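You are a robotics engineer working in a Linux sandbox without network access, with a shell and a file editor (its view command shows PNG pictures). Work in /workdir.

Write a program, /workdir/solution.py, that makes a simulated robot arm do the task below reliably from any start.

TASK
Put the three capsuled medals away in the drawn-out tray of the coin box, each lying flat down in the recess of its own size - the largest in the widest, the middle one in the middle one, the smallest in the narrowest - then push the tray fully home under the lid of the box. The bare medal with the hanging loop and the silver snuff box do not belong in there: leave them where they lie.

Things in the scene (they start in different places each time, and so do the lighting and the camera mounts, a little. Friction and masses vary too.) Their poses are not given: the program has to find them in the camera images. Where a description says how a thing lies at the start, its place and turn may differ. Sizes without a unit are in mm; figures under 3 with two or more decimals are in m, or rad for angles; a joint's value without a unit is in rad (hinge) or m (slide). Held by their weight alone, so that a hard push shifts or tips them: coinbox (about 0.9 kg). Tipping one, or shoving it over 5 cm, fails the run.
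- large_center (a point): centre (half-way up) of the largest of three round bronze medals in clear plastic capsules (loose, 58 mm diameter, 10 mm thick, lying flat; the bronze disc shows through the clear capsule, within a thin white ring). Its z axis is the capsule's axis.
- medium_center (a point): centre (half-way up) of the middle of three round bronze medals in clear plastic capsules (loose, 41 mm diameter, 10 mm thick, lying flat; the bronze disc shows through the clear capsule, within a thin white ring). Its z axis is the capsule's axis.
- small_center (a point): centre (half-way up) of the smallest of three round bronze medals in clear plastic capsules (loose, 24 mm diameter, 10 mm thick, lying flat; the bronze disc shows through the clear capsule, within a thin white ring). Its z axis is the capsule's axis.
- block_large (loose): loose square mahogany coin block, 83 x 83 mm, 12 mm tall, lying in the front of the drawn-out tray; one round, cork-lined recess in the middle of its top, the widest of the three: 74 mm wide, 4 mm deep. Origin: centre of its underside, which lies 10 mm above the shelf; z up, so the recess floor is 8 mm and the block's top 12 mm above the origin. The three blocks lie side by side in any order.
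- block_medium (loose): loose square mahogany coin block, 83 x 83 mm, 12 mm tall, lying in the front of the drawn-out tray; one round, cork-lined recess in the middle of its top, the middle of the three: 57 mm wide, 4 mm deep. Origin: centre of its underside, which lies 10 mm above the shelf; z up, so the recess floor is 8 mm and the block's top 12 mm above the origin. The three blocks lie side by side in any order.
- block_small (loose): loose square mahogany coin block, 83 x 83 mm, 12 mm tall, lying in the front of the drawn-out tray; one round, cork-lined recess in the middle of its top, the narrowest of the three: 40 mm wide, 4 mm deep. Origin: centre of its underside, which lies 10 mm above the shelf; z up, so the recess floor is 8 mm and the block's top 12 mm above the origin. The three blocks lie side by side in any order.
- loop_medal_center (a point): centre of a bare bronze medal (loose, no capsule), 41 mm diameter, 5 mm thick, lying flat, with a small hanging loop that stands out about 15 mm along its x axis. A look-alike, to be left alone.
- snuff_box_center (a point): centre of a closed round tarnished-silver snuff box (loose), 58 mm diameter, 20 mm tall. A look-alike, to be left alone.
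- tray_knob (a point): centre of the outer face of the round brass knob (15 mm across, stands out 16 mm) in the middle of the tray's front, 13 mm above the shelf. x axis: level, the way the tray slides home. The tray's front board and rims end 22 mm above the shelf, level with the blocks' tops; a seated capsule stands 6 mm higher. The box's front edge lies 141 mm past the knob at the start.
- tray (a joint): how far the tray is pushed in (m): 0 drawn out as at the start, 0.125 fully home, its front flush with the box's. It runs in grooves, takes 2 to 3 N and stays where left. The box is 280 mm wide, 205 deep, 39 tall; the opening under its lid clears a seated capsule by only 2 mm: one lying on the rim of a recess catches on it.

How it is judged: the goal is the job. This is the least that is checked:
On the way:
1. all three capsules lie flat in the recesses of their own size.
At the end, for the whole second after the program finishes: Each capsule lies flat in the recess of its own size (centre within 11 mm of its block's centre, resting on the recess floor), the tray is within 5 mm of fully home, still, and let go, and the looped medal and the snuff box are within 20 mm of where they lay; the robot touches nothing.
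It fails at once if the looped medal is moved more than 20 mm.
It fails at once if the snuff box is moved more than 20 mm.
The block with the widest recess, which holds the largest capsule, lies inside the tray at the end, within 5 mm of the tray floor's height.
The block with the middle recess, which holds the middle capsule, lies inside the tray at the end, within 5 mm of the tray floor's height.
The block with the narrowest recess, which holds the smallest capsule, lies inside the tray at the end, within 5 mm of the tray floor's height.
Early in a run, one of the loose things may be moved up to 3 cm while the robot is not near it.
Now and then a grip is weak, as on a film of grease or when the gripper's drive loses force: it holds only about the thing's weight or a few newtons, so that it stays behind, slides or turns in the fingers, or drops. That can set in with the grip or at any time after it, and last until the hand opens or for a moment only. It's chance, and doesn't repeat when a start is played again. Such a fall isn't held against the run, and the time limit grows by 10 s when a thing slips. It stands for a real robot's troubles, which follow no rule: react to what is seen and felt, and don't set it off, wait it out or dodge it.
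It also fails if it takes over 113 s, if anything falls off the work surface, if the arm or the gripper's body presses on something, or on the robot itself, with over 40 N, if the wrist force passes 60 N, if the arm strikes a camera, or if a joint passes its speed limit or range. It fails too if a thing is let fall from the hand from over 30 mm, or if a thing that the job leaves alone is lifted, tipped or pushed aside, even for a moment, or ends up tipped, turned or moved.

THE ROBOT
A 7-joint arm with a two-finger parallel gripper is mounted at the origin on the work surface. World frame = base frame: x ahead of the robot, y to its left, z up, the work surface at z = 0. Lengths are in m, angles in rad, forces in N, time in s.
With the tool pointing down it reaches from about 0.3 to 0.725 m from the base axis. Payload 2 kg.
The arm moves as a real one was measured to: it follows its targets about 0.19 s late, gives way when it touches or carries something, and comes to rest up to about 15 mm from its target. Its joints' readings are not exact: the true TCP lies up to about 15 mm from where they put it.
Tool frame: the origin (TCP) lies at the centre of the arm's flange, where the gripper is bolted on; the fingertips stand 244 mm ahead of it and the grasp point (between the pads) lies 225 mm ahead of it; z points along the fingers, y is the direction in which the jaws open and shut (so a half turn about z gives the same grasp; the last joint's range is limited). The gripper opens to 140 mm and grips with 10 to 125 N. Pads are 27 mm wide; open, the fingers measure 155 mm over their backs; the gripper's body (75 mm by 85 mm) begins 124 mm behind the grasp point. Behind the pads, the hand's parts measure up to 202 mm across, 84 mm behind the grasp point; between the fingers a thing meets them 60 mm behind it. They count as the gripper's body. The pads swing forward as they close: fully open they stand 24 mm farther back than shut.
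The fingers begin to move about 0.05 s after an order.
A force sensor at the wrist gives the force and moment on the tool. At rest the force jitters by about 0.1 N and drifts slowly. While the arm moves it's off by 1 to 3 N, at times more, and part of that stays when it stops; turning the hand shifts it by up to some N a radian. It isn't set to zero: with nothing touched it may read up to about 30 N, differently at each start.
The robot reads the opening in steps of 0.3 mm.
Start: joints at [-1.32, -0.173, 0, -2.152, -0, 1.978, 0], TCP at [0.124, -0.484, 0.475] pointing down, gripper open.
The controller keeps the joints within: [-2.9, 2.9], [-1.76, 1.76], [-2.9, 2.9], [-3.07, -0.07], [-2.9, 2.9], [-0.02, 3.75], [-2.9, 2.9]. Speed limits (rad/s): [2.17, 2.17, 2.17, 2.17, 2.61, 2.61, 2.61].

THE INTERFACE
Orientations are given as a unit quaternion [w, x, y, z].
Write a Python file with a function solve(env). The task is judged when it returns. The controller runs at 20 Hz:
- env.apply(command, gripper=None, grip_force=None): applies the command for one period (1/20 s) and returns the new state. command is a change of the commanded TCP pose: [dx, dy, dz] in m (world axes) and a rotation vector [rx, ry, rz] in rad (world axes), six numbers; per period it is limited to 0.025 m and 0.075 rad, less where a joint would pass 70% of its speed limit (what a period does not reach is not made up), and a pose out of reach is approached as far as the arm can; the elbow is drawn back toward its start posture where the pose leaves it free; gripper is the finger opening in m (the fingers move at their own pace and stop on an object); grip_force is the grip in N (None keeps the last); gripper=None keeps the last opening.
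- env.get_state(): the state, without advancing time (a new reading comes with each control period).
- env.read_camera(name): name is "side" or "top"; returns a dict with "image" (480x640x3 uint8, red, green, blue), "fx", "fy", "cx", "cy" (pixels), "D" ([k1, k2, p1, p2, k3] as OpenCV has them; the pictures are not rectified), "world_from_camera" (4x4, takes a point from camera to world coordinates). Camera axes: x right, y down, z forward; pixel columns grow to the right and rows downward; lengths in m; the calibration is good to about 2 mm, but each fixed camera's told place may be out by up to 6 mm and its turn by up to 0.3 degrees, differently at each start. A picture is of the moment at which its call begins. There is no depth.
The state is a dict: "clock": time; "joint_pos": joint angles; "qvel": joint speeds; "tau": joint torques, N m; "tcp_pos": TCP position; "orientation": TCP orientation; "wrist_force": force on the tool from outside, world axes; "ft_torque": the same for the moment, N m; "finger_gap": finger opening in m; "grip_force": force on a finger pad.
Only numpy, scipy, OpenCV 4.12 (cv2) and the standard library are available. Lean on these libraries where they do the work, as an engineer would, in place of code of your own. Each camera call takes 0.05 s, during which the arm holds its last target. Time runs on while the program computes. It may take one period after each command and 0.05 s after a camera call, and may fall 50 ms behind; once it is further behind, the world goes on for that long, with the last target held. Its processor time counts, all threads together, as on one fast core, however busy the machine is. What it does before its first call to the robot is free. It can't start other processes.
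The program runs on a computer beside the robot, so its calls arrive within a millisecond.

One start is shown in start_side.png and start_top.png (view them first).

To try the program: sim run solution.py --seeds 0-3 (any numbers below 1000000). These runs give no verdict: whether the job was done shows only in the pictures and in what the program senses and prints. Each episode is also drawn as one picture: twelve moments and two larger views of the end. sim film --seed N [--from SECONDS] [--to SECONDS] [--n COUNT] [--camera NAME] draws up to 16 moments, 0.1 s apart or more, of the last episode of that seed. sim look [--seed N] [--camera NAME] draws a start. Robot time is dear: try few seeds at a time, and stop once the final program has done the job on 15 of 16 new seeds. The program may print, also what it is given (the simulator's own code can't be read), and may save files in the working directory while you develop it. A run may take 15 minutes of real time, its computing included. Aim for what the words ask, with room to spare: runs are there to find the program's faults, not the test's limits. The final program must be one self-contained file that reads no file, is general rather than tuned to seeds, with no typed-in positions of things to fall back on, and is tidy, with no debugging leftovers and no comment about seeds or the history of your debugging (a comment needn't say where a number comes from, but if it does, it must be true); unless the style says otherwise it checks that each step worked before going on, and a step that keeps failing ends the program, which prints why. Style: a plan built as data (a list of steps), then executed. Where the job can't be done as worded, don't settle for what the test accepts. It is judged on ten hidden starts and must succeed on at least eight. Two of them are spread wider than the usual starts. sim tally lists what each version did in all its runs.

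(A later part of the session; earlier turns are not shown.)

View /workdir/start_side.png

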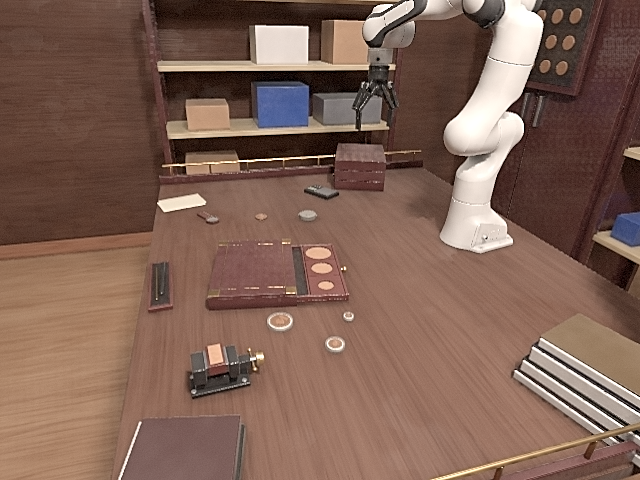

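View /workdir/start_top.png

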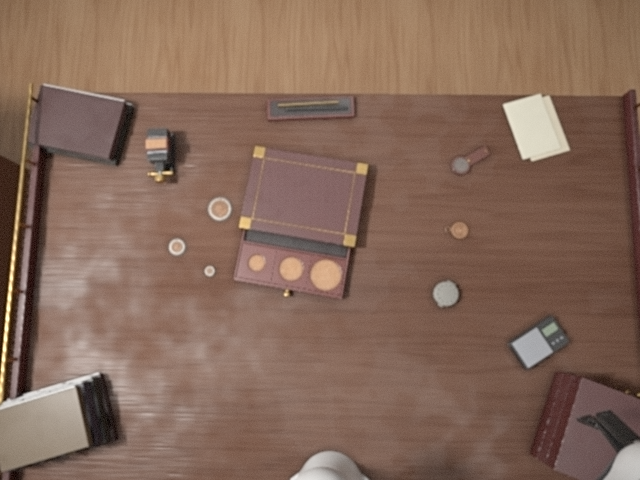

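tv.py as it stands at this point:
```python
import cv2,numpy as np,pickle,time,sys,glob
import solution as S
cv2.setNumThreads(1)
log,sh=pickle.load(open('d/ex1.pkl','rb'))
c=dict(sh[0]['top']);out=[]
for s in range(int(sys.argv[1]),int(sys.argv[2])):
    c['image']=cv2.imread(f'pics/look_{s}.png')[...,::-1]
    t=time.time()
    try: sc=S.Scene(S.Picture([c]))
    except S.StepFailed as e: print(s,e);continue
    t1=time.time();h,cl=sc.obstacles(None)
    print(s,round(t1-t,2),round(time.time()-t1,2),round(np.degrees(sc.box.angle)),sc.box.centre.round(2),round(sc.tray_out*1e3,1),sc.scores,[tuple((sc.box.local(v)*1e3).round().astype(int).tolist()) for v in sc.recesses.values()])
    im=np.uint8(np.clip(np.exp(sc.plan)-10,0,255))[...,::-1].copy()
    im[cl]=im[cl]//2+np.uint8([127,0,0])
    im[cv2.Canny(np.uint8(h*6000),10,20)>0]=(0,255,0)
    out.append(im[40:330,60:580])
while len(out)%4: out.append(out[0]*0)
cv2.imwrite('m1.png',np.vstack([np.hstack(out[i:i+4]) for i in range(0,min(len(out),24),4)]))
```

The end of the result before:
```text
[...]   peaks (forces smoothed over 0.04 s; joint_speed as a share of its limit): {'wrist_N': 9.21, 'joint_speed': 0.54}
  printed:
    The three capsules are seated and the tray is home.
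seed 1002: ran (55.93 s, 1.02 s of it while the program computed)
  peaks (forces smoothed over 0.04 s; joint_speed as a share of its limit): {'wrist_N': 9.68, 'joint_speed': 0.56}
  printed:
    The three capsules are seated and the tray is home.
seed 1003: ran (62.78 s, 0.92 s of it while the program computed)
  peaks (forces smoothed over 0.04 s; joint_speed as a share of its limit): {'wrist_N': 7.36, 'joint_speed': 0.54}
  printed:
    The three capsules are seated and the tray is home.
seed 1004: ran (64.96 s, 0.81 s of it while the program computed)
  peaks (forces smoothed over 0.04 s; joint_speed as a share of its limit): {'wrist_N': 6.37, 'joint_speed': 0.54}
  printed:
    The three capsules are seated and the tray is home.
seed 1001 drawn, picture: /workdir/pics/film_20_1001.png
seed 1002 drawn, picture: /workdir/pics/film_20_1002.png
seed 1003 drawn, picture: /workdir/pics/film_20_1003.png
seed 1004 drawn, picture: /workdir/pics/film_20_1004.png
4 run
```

```bash
cd /workdir; sim run solution.py --seeds 1005-1010
```

```bash
cd /workdir; sim film --seed 1001 --from 5 --to 54.8 --n 16 --camera top; python3 -c "
import cv2,glob
for f in glob.glob('pics/part*'):print(f,cv2.imread(f).shape)"
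```

```text
seed 1005: ran (79.6 s, 1.05 s of it while the program computed)
  peaks (forces smoothed over 0.04 s; joint_speed as a share of its limit): {'wrist_N': 7.94, 'joint_speed': 0.55}
  printed:
    The three capsules are seated and the tray is home.
seed 1006: ran (62.45 s, 0.95 s of it while the program computed)
  peaks (forces smoothed over 0.04 s; joint_speed as a share of its limit): {'wrist_N': 9.62, 'joint_speed': 0.46}
  printed:
    The three capsules are seated and the tray is home.
seed 1007: ran (63.99 s, 1.04 s of it while the program computed)
  peaks (forces smoothed over 0.04 s; joint_speed as a share of its limit): {'wrist_N': 7.97, 'joint_speed': 0.6}
  printed:
    The three capsules are seated and the tray is home.
seed 1008: ran (55.38 s, 0.97 s of it while the program computed)
  peaks (forces smoothed over 0.04 s; joint_speed as a share of its limit): {'wrist_N': 9.05, 'joint_speed': 0.58}
  printed:
    The three capsules are seated and the tray is home.
seed 1009: ran (63.92 s, 1.02 s of it while the program computed)
  peaks (forces smoothed over 0.04 s; joint_speed as a share of its limit): {'wrist_N': 8.09, 'joint_speed': 0.55}
  printed:
    The three capsules are seated and the tray is home.
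seed 1010: ran (66.47 s, 1.12 s of it while the program computed)
  peaks (forces smoothed over 0.04 s; joint_speed as a share of its limit): {'wrist_N': 8.73, 'joint_speed': 0.51}
  printed:
    The three capsules are seated and the tray is home.
seed 1005 drawn, picture: /workdir/pics/film_26_1005.png
seed 1006 drawn, picture: /workdir/pics/film_26_1006.png
seed 1007 drawn, picture: /workdir/pics/film_26_1007.png
seed 1008 drawn, picture: /workdir/pics/film_26_1008.png
seed 1009 drawn, picture: /workdir/pics/film_26_1009.png
seed 1010 drawn, picture: /workdir/pics/film_26_1010.png
6 run
```

```text
picture: /workdir/pics/part_1_1001.png
pics/part_0_74.png (675, 1200, 3)
pics/part_1_1001.png (900, 1200, 3)
```

```bash
cd /workdir; sim run solution.py --seeds 1011-1016
```

View /workdir/pics/part_1_1001.png

```text
seed 1011: ran (65.54 s, 0.99 s of it while the program computed)
  peaks (forces smoothed over 0.04 s; joint_speed as a share of its limit): {'wrist_N': 9.62, 'joint_speed': 0.53}
  printed:
    The three capsules are seated and the tray is home.
seed 1012: ran (65.59 s, 1.04 s of it while the program computed)
  peaks (forces smoothed over 0.04 s; joint_speed as a share of its limit): {'wrist_N': 6.54, 'joint_speed': 0.49}
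  printed:
    The three capsules are seated and the tray is home.
seed 1013: ran (74.8 s, 1.35 s of it while the program computed)
  peaks (forces smoothed over 0.04 s; joint_speed as a share of its limit): {'wrist_N': 7.8, 'joint_speed': 0.52}
  printed:
    seat the large capsule: the large capsule slipped from the fingers
    The three capsules are seated and the tray is home.
seed 1014: ran (64.24 s, 0.99 s of it while the program computed)
  peaks (forces smoothed over 0.04 s; joint_speed as a share of its limit): {'wrist_N': 9.62, 'joint_speed': 0.55}
  printed:
    The three capsules are seated and the tray is home.
seed 1015: ran (75.16 s, 1.06 s of it while the program computed)
  peaks (forces smoothed over 0.04 s; joint_speed as a share of its limit): {'wrist_N': 7.75, 'joint_speed': 0.57}
  printed:
    The three capsules are seated and the tray is home.
seed 1016: ran (67.08 s, 1.08 s of it while the program computed)
  peaks (forces smoothed over 0.04 s; joint_speed as a share of its limit): {'wrist_N': 8.86, 'joint_speed': 0.54}
  printed:
    The three capsules are seated and the tray is home.
seed 1011 drawn, picture: /workdir/pics/film_32_1011.png
seed 1012 drawn, picture: /workdir/pics/film_32_1012.png
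seed 1013 drawn, picture: /workdir/pics/film_32_1013.png
seed 1014 drawn, picture: /workdir/pics/film_32_1014.png
seed 1015 drawn, picture: /workdir/pics/film_32_1015.png
seed 1016 drawn, picture: /workdir/pics/film_32_1016.png
6 run
```

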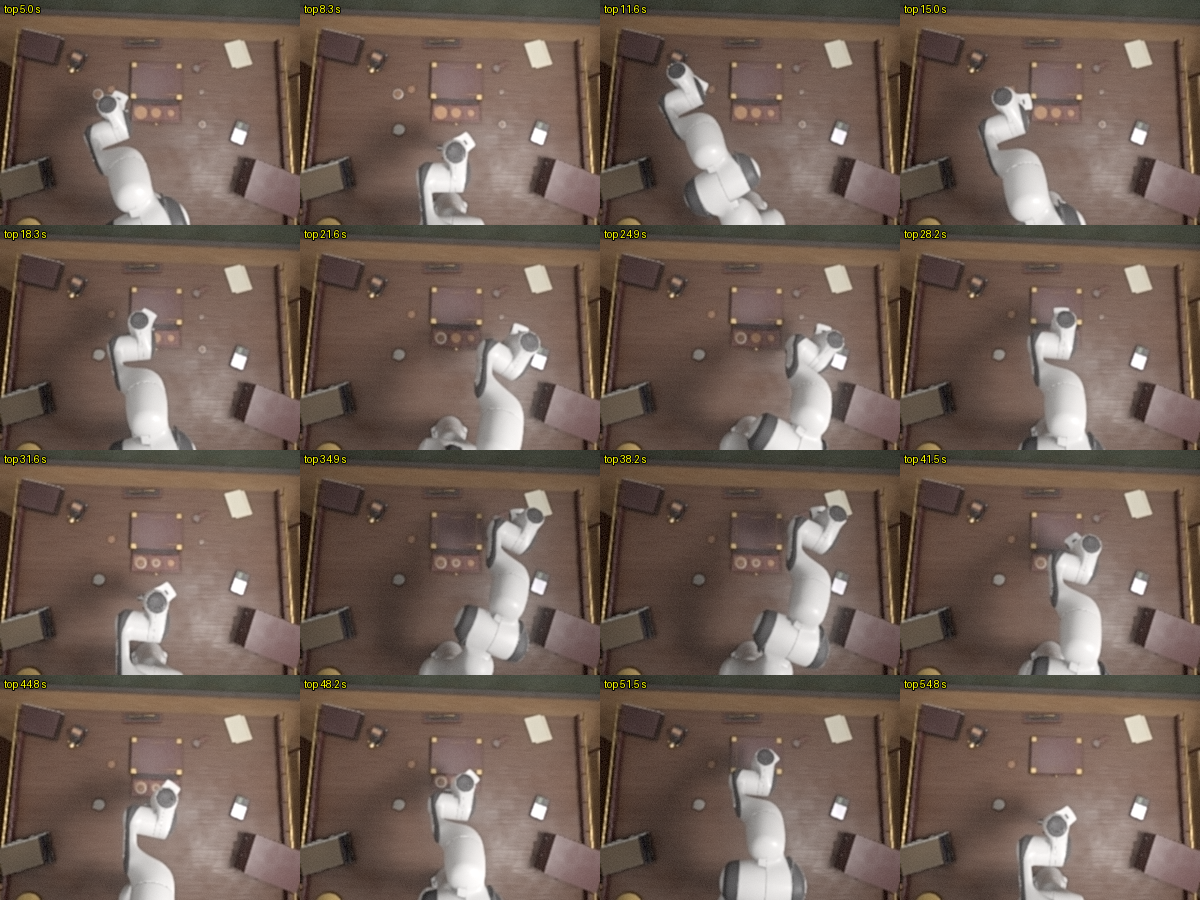

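```bash
cd /workdir; python3 - <<'E'
import subprocess,cv2,numpy as np,glob
T=dict(zip(range(1001,1017),[54.83,55.93,62.78,64.96,79.6,62.45,63.99,55.38,63.92,66.47,65.54,65.59,74.8,64.24,75.16,67.08]))
A=[];B=[]
for s,t in T.items():
    subprocess.run(f'sim look --seed {s} --camera top',shell=True,capture_output=True)
    o=subprocess.run(f'sim film --seed {s} --from {t-12.4:.1f} --to {t-11.9:.1f} --n 2 --camera top',shell=True,capture_output=True,text=True).stdout.split()[-1]
    m=cv2.imread(o);w=m.shape[0]*4//3;m=cv2.resize(m[:,w:2*w],(640,480),interpolation=cv2.INTER_CUBIC)
    a=cv2.imread(f'pics/look_{s}.png');e=cv2.resize(cv2.imread(glob.glob(f'pics/film_*_{s}.png')[0])[675:,:600],(640,480))
    b=cv2.addWeighted(a,.5,e,.5,0)
    cv2.putText(m,str(s),(225,200),0,.5,(0,255,255))
    A.append(np.hstack([b[110:350,90:550],e[110:350,90:550]]));B.append(cv2.resize(m[180:330,220:440],None,fx=2,fy=2,interpolation=cv2.INTER_CUBIC))
print(w)
cv2.imwrite('m0.png',np.vstack([np.hstack(A[i:i+2]) for i in range(0,16,2)]));cv2.imwrite('m1.png',np.vstack([np.hstack(B[i:i+4]) for i in range(0,16,4)]))
E
sim tally | tail -30
```

View /workdir/m0.png

View /workdir/m1.png

```text
version 1, ex1.py: 1 runs, on seeds 1; peak wrist force 13 N, highest fall 0 mm, largest shift of a thing to be left alone 0 mm
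version 2, dbg.py: 2 runs, on seeds 1-2; peak wrist force 9 N, highest fall 0 mm, largest shift of a thing to be left alone 0 mm
version 3, dbg.py: 2 runs, on seeds 2-3; peak wrist force 8 N, highest fall 1 mm, largest shift of a thing to be left alone 0 mm
version 4, dbg.py: 3 runs, on seeds 3-5; peak wrist force 8 N, highest fall 1 mm, largest shift of a thing to be left alone 0 mm
version 5, dbg.py: 4 runs, on seeds 42,132,167,193; peak wrist force 10 N, highest fall 2 mm, largest shift of a thing to be left alone 0 mm
version 6, dbg.py: 4 runs, on seeds 42,74,167,176; peak wrist force 9 N, highest fall 2 mm, largest shift of a thing to be left alone 0 mm
version 7, solution.py as it stands: 16 runs, on seeds 1001-1016; peak wrist force 10 N, highest fall 2 mm, largest shift of a thing to be left alone 0 mm
[ WARN:0@1.715] global loadsave.cpp:275 findDecoder imread_('pics/look_1001.png'): can't open/read file: check file path/integrity
Traceback (most recent call last):
  File "<stdin>", line 9, in <module>
cv2.error: OpenCV(4.12.0) /io/opencv/modules/core/src/arithm.cpp:1344: error: (-215:Assertion failed) src1.empty() == src2.empty() in function 'addWeighted'
```

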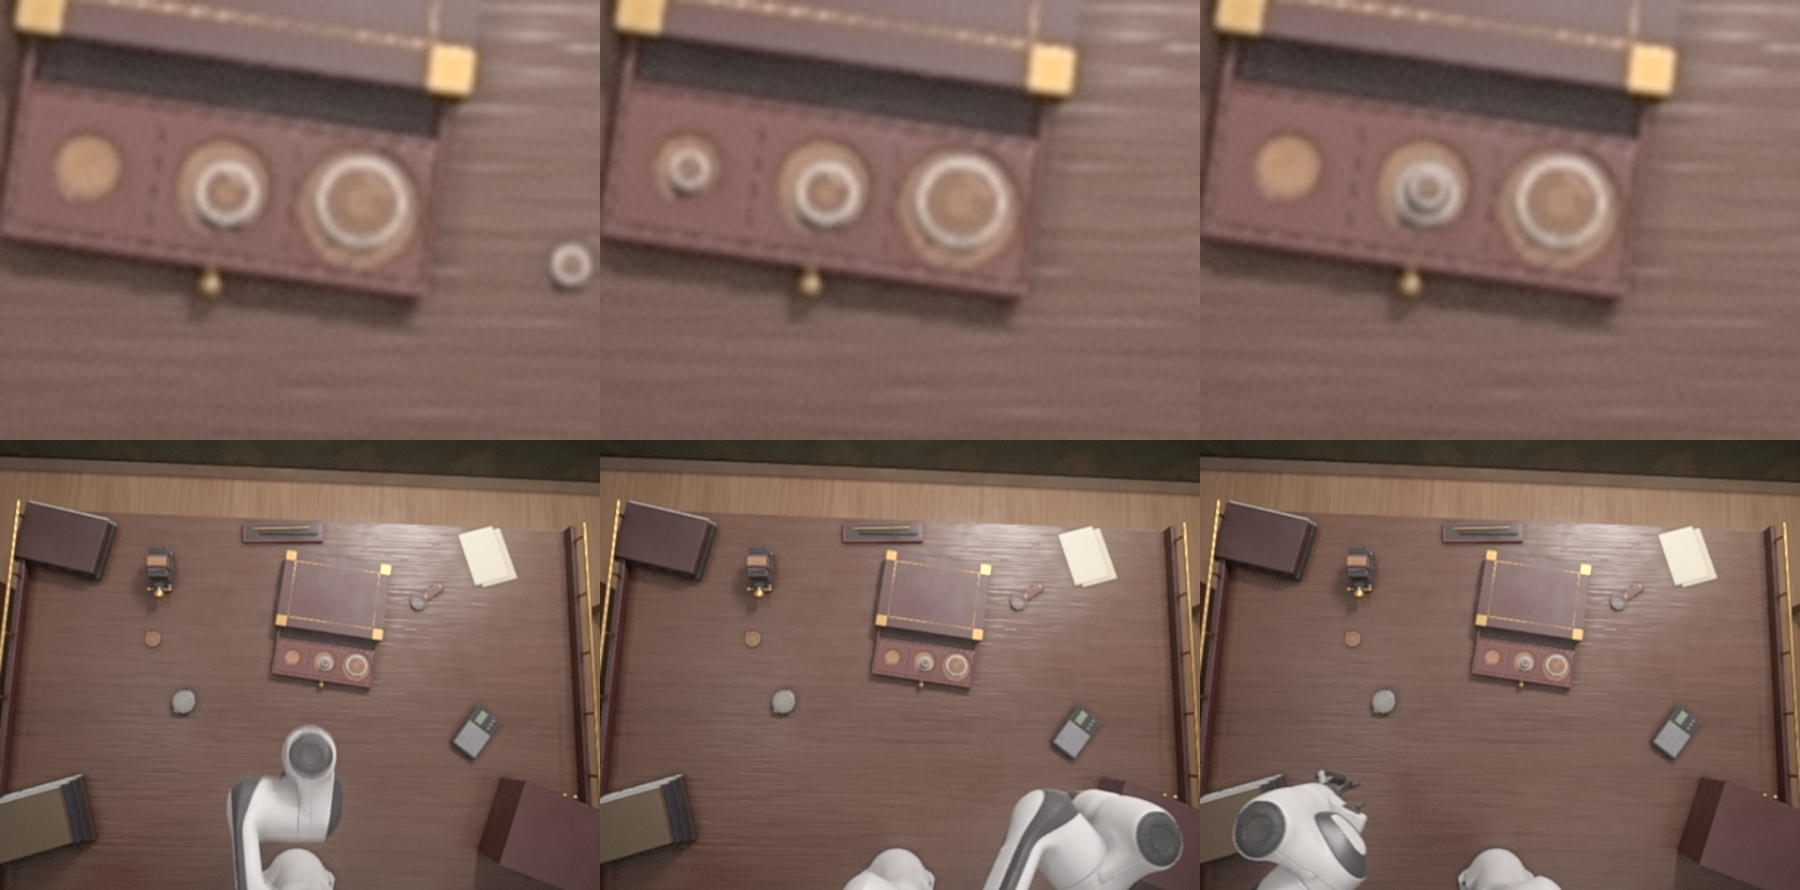

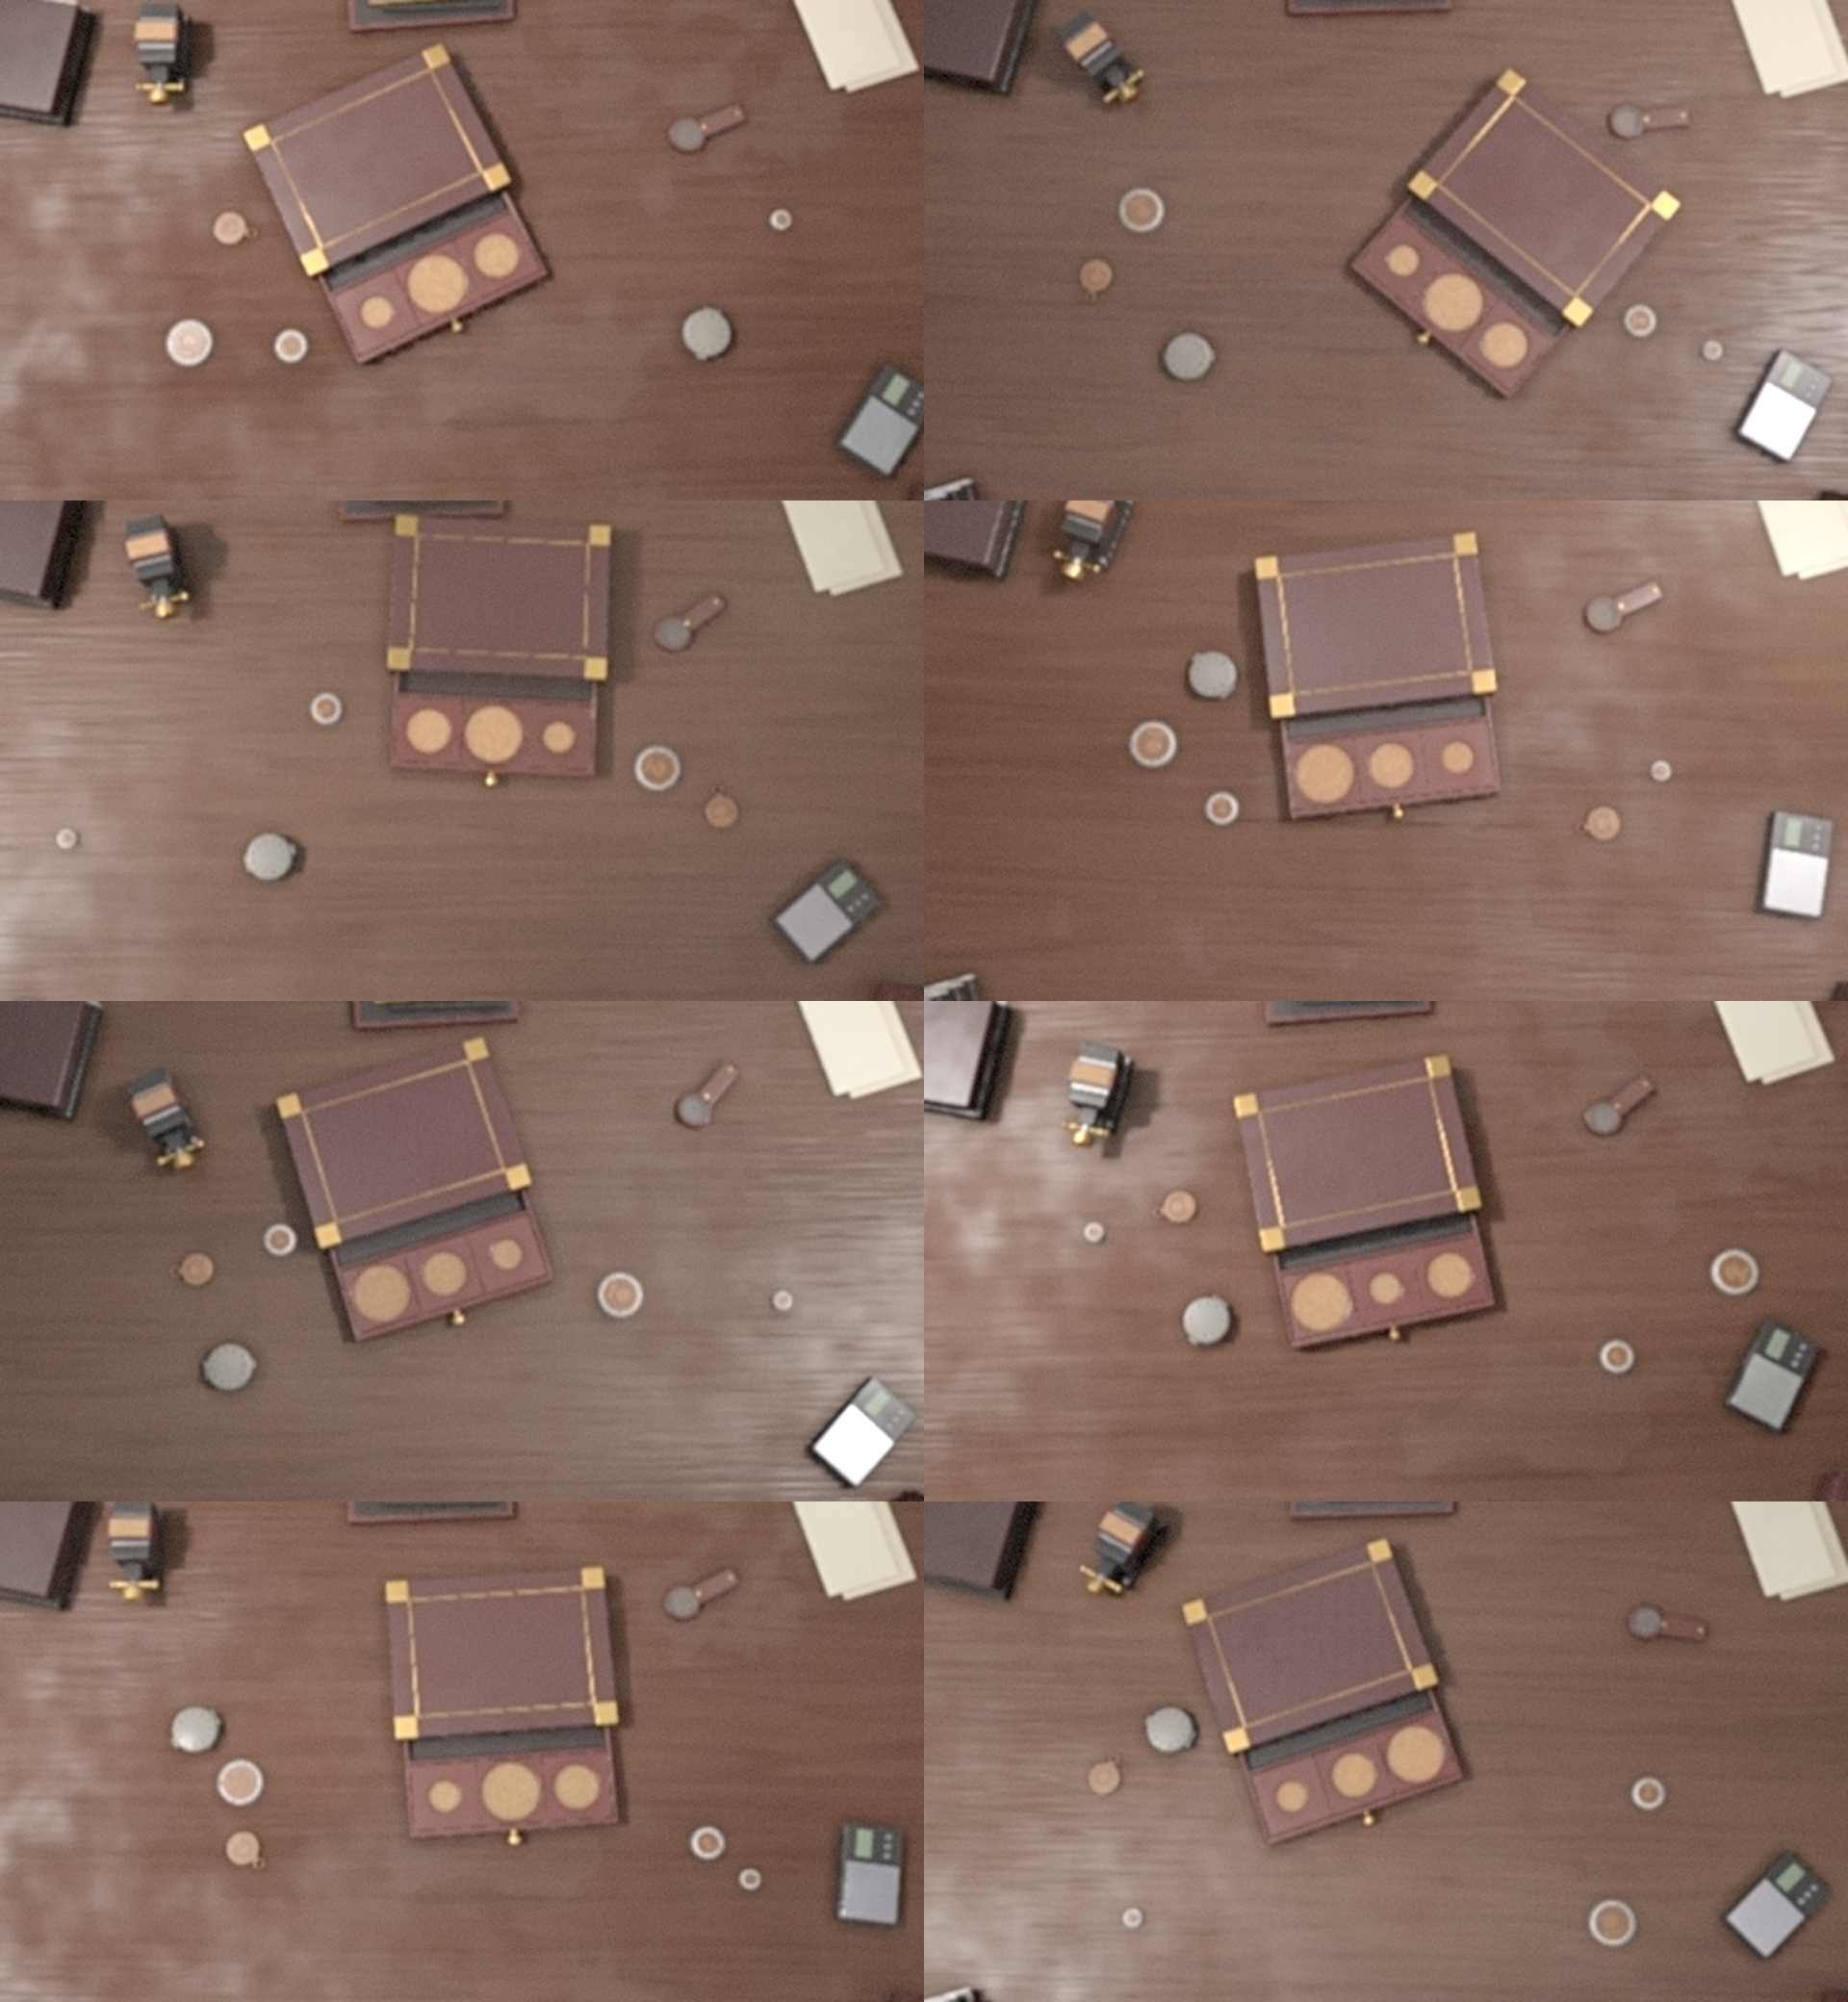

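```bash
cd /workdir; python3 - <<'E'
import subprocess,cv2,numpy as np,glob
T=dict(zip(range(1001,1017),[54.83,55.93,62.78,64.96,79.6,62.45,63.99,55.38,63.92,66.47,65.54,65.59,74.8,64.24,75.16,67.08]))
A=[];B=[]
run=lambda c:subprocess.run(c,shell=True,capture_output=True,text=True).stdout.split()[-1]
for s,t in T.items():
    a=cv2.imread(run(f'sim look --seed {s} --camera top'))
    m=cv2.imread(run(f'sim film --seed {s} --from {t-12.4:.1f} --to {t-11.9:.1f} --n 2 --camera top'));w=m.shape[0]*4//3;m=cv2.resize(m[:,w:2*w],(640,480),interpolation=cv2.INTER_CUBIC)
    e=cv2.resize(cv2.imread(glob.glob(f'pics/film_*_{s}.png')[0])[675:,:600],(640,480))
    b=cv2.addWeighted(a,.5,e,.5,0)
    cv2.putText(m,str(s),(225,200),0,.5,(0,255,255))
    A.append(np.hstack([b[110:350,90:550],e[110:350,90:550]]));B.append(cv2.resize(m[180:330,220:440],None,fx=2,fy=2,interpolation=cv2.INTER_CUBIC))
cv2.imwrite('a0.png',np.vstack([np.hstack(A[i:i+2]) for i in range(0,16,2)]));cv2.imwrite('a1.png',np.vstack([np.hstack(B[i:i+4]) for i in range(0,16,4)]))
E
```

View /workdir/a0.png

View /workdir/a1.png

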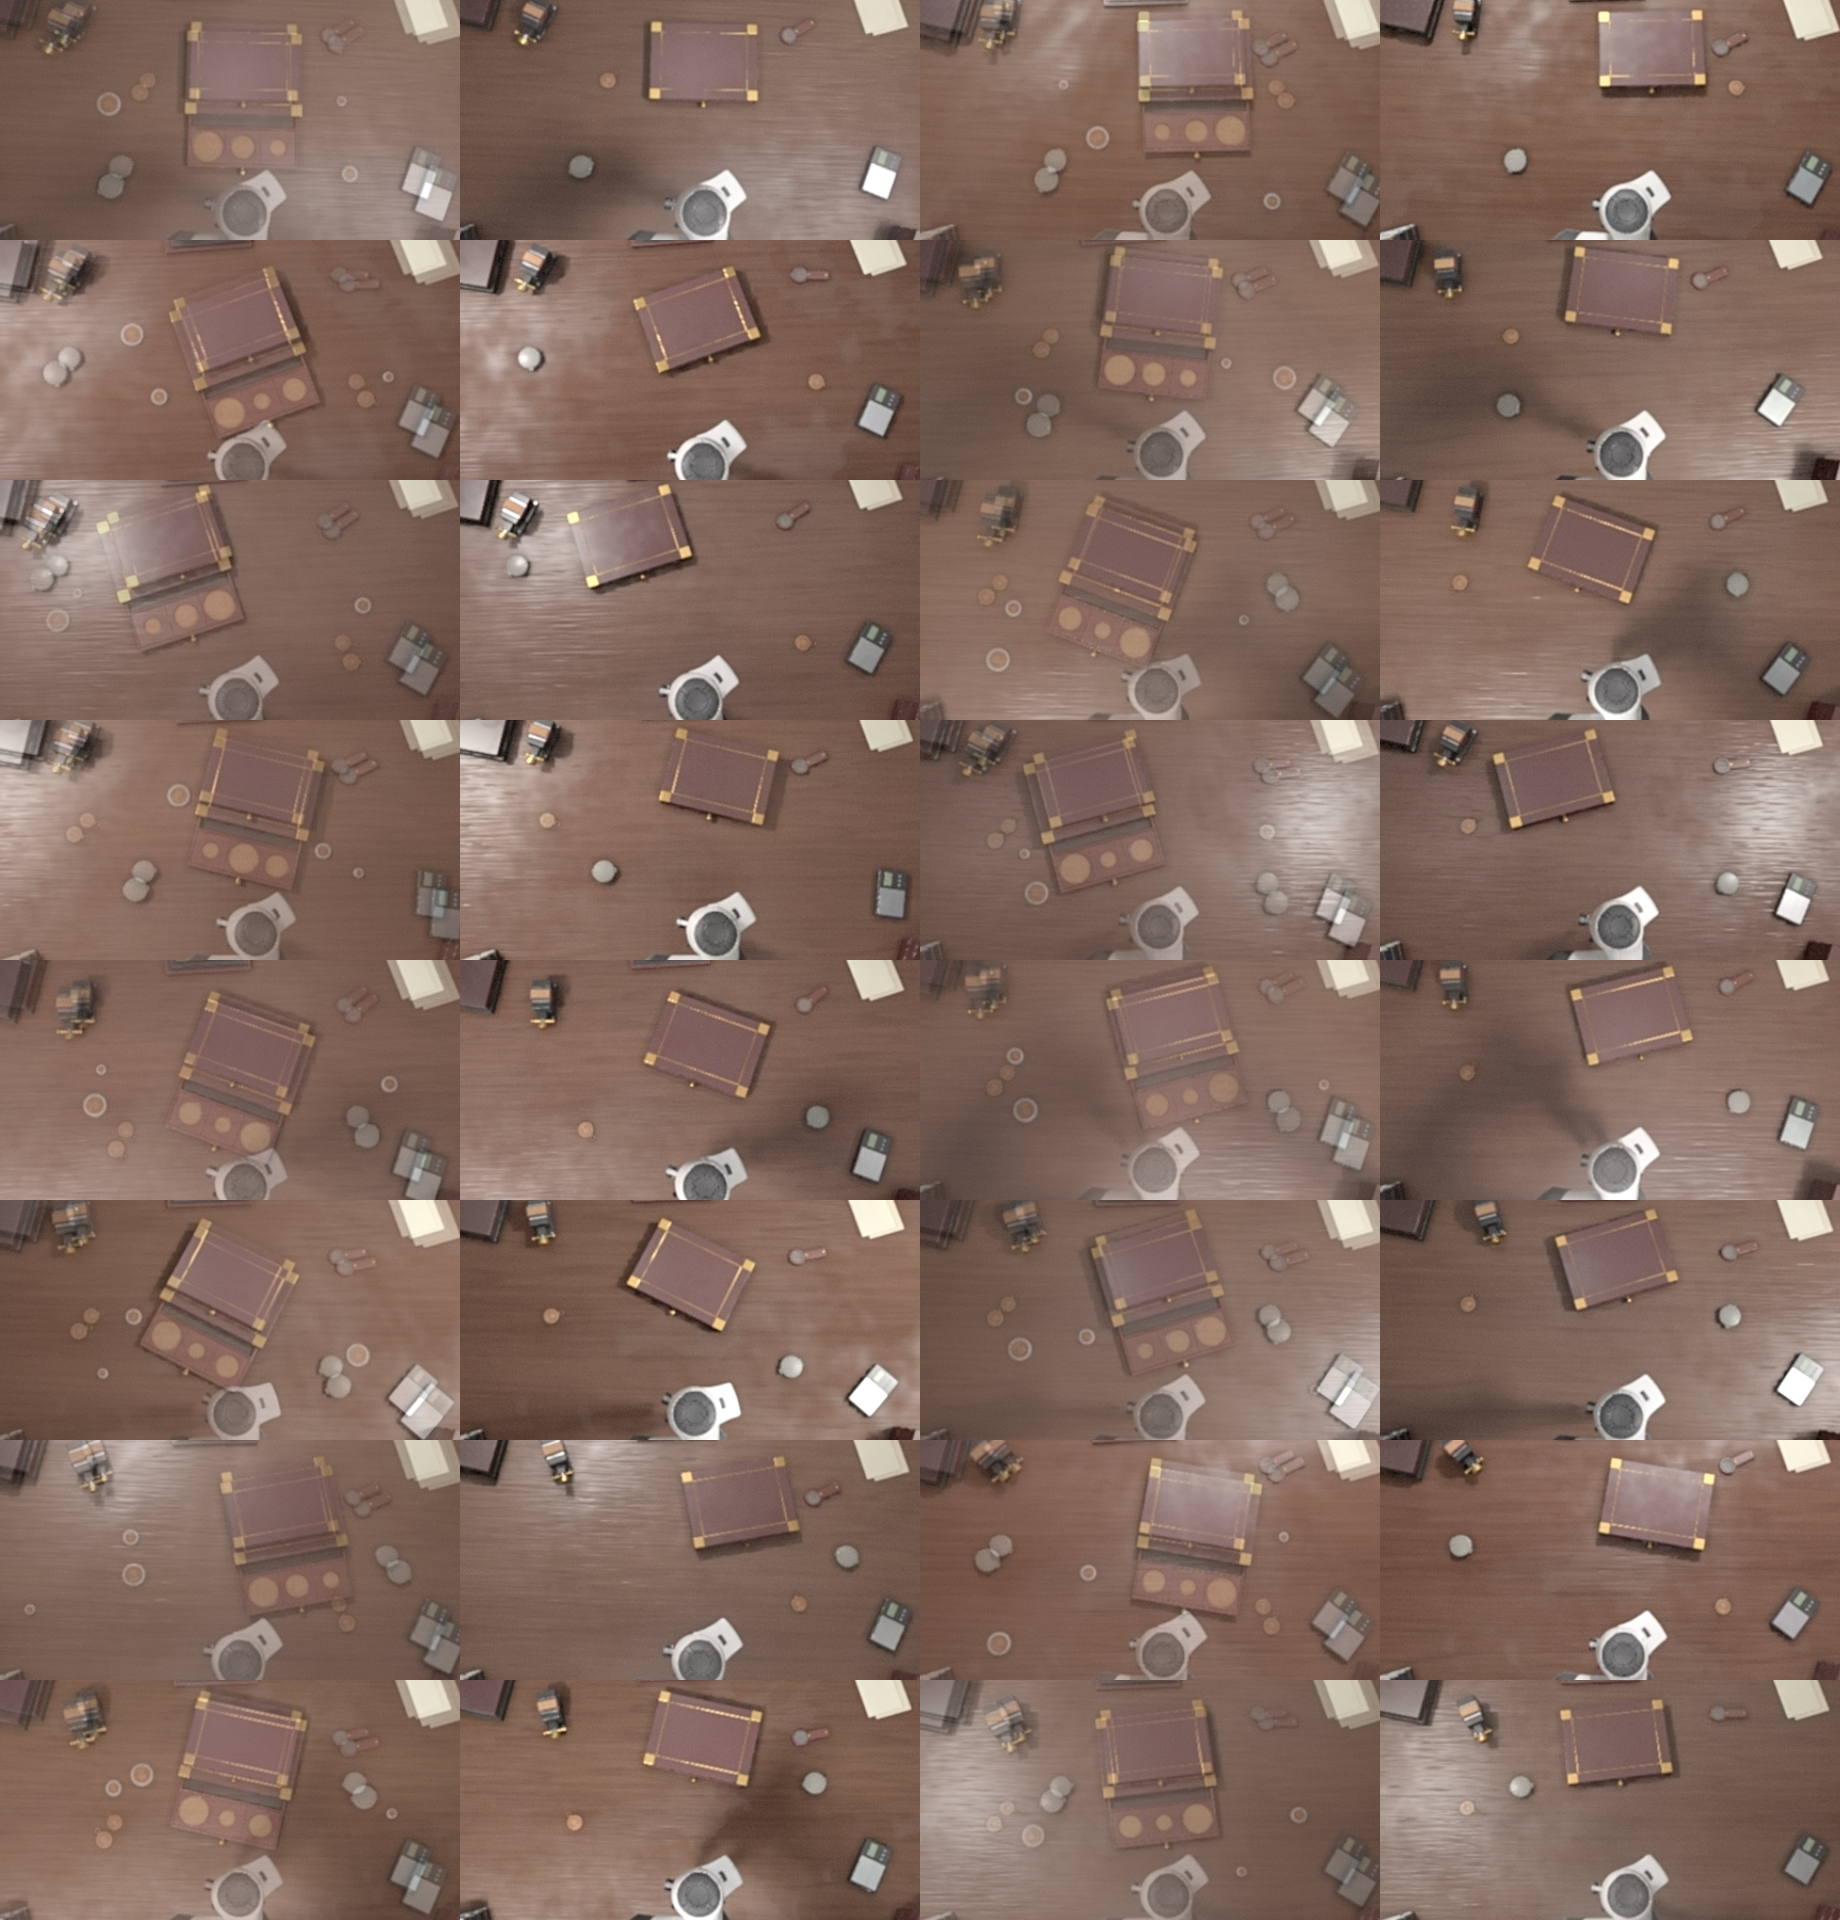

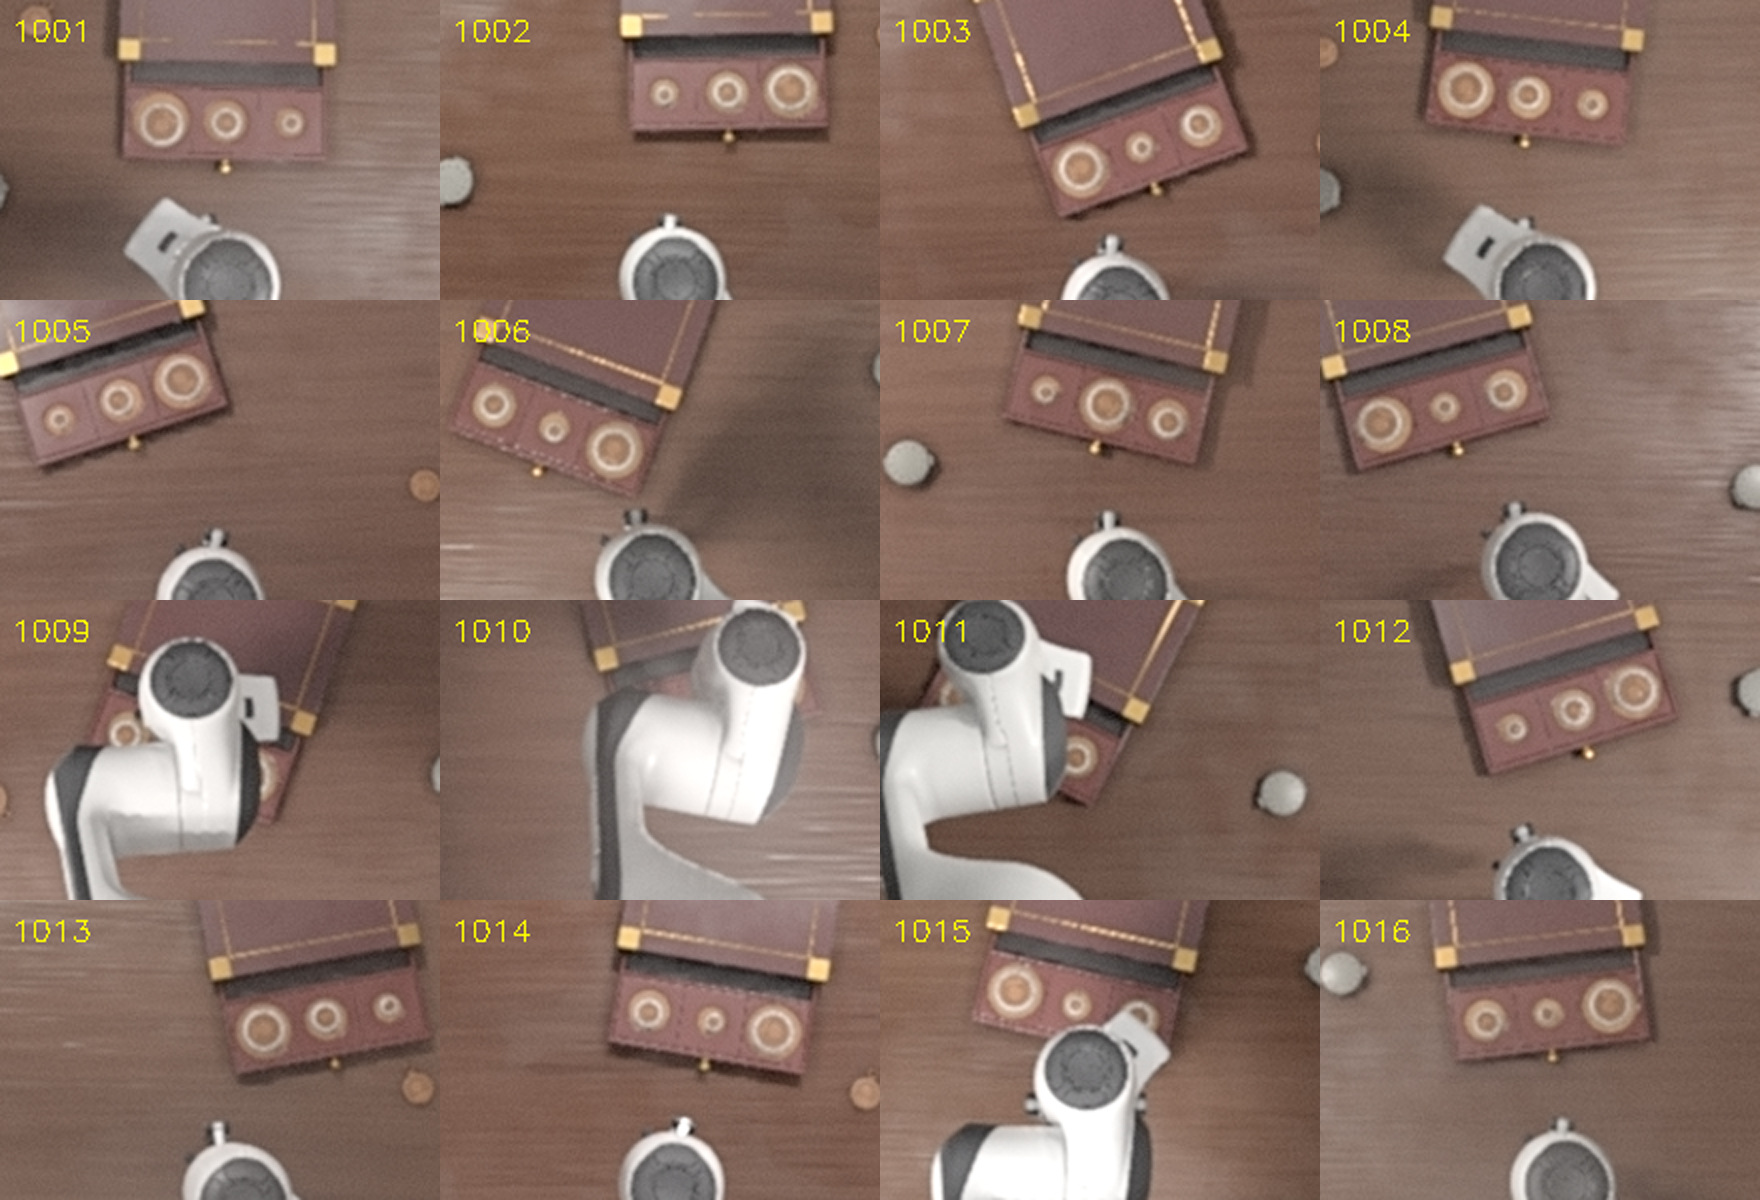

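```bash
cd /workdir; python3 - <<'E'
import subprocess,cv2,numpy as np
run=lambda c:subprocess.run(c,shell=True,capture_output=True,text=True).stdout.split()[-1]
B=[]
for s,t in {1009:63.92,1010:66.47,1011:65.54,1015:75.16}.items():
    r=[]
    for d in ((11.2,10.4) if s!=1015 else (13.2,12.7)):
        m=cv2.imread(run(f'sim film --seed {s} --from {t-d-.3:.1f} --to {t-d:.1f} --n 2 --camera top'));w=m.shape[0]*4//3
        r.append(cv2.resize(cv2.resize(m[:,w:2*w],(640,480))[180:330,220:440],None,fx=2,fy=2,interpolation=cv2.INTER_CUBIC))
    B.append(np.vstack(r))
cv2.imwrite('a1.png',np.hstack(B))
E
grep -nE "seed|open\(|pickle" solution.py; sim tally solution.py | tail -3
```

View /workdir/a1.png

```text
version 5, dbg.py: 4 runs, on seeds 42,132,167,193; peak wrist force 10 N, highest fall 2 mm, largest shift of a thing to be left alone 0 mm
version 6, dbg.py: 4 runs, on seeds 42,74,167,176; peak wrist force 9 N, highest fall 2 mm, largest shift of a thing to be left alone 0 mm
version 7, solution.py as it stands: 16 runs, on seeds 1001-1016; peak wrist force 10 N, highest fall 2 mm, largest shift of a thing to be left alone 0 mm
```

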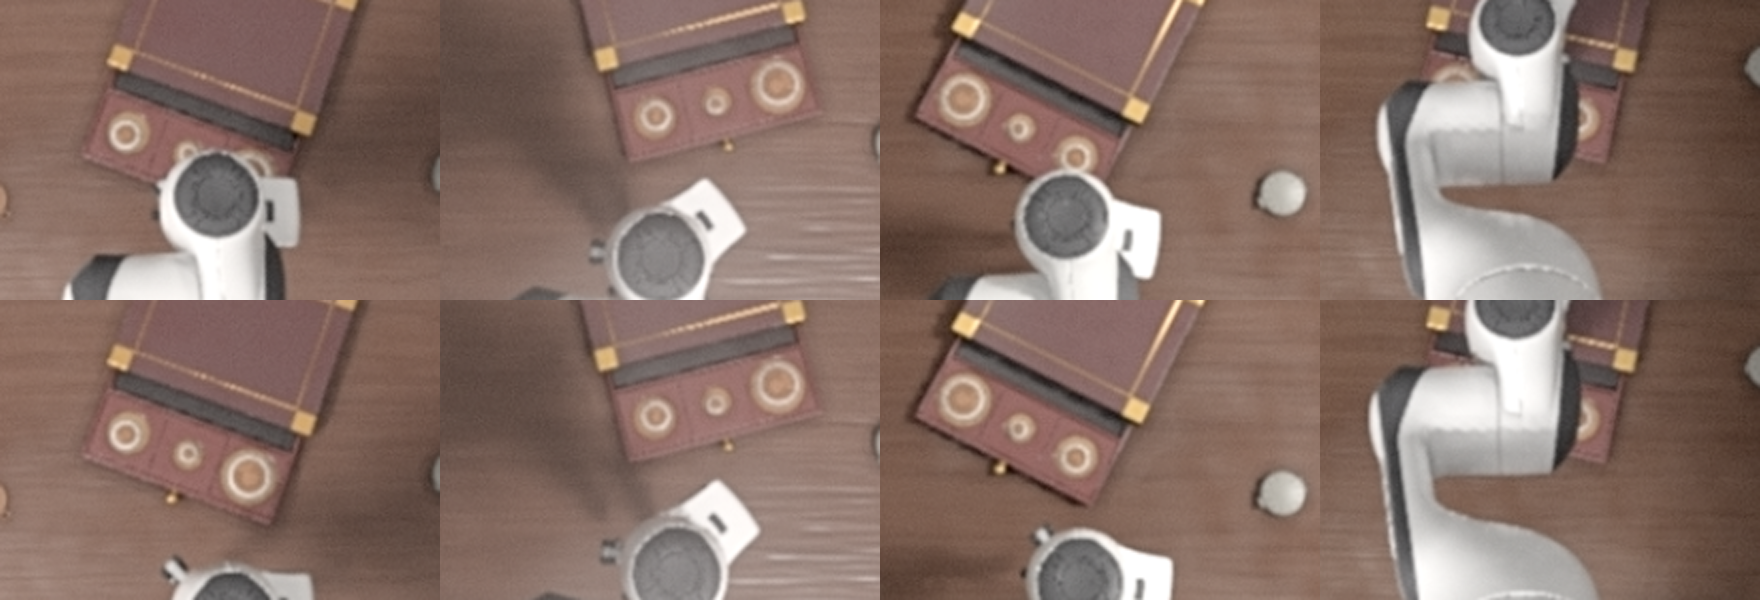

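```bash
cd /workdir; f=$(sim film --seed 1015 --from 63.6 --to 64.2 --n 2 --camera top | awk '{print $NF}'); cp $f a1.png
```

View /workdir/a1.png

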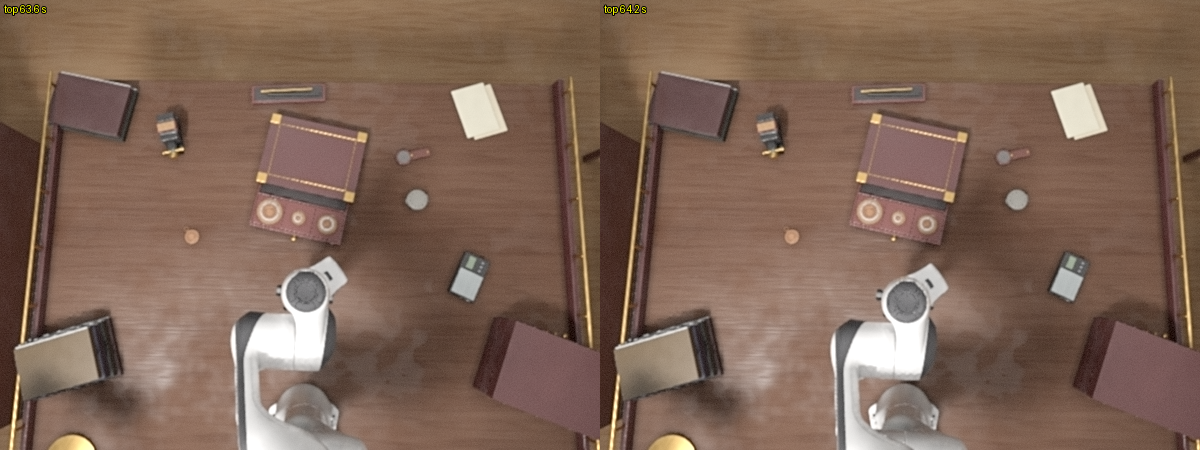

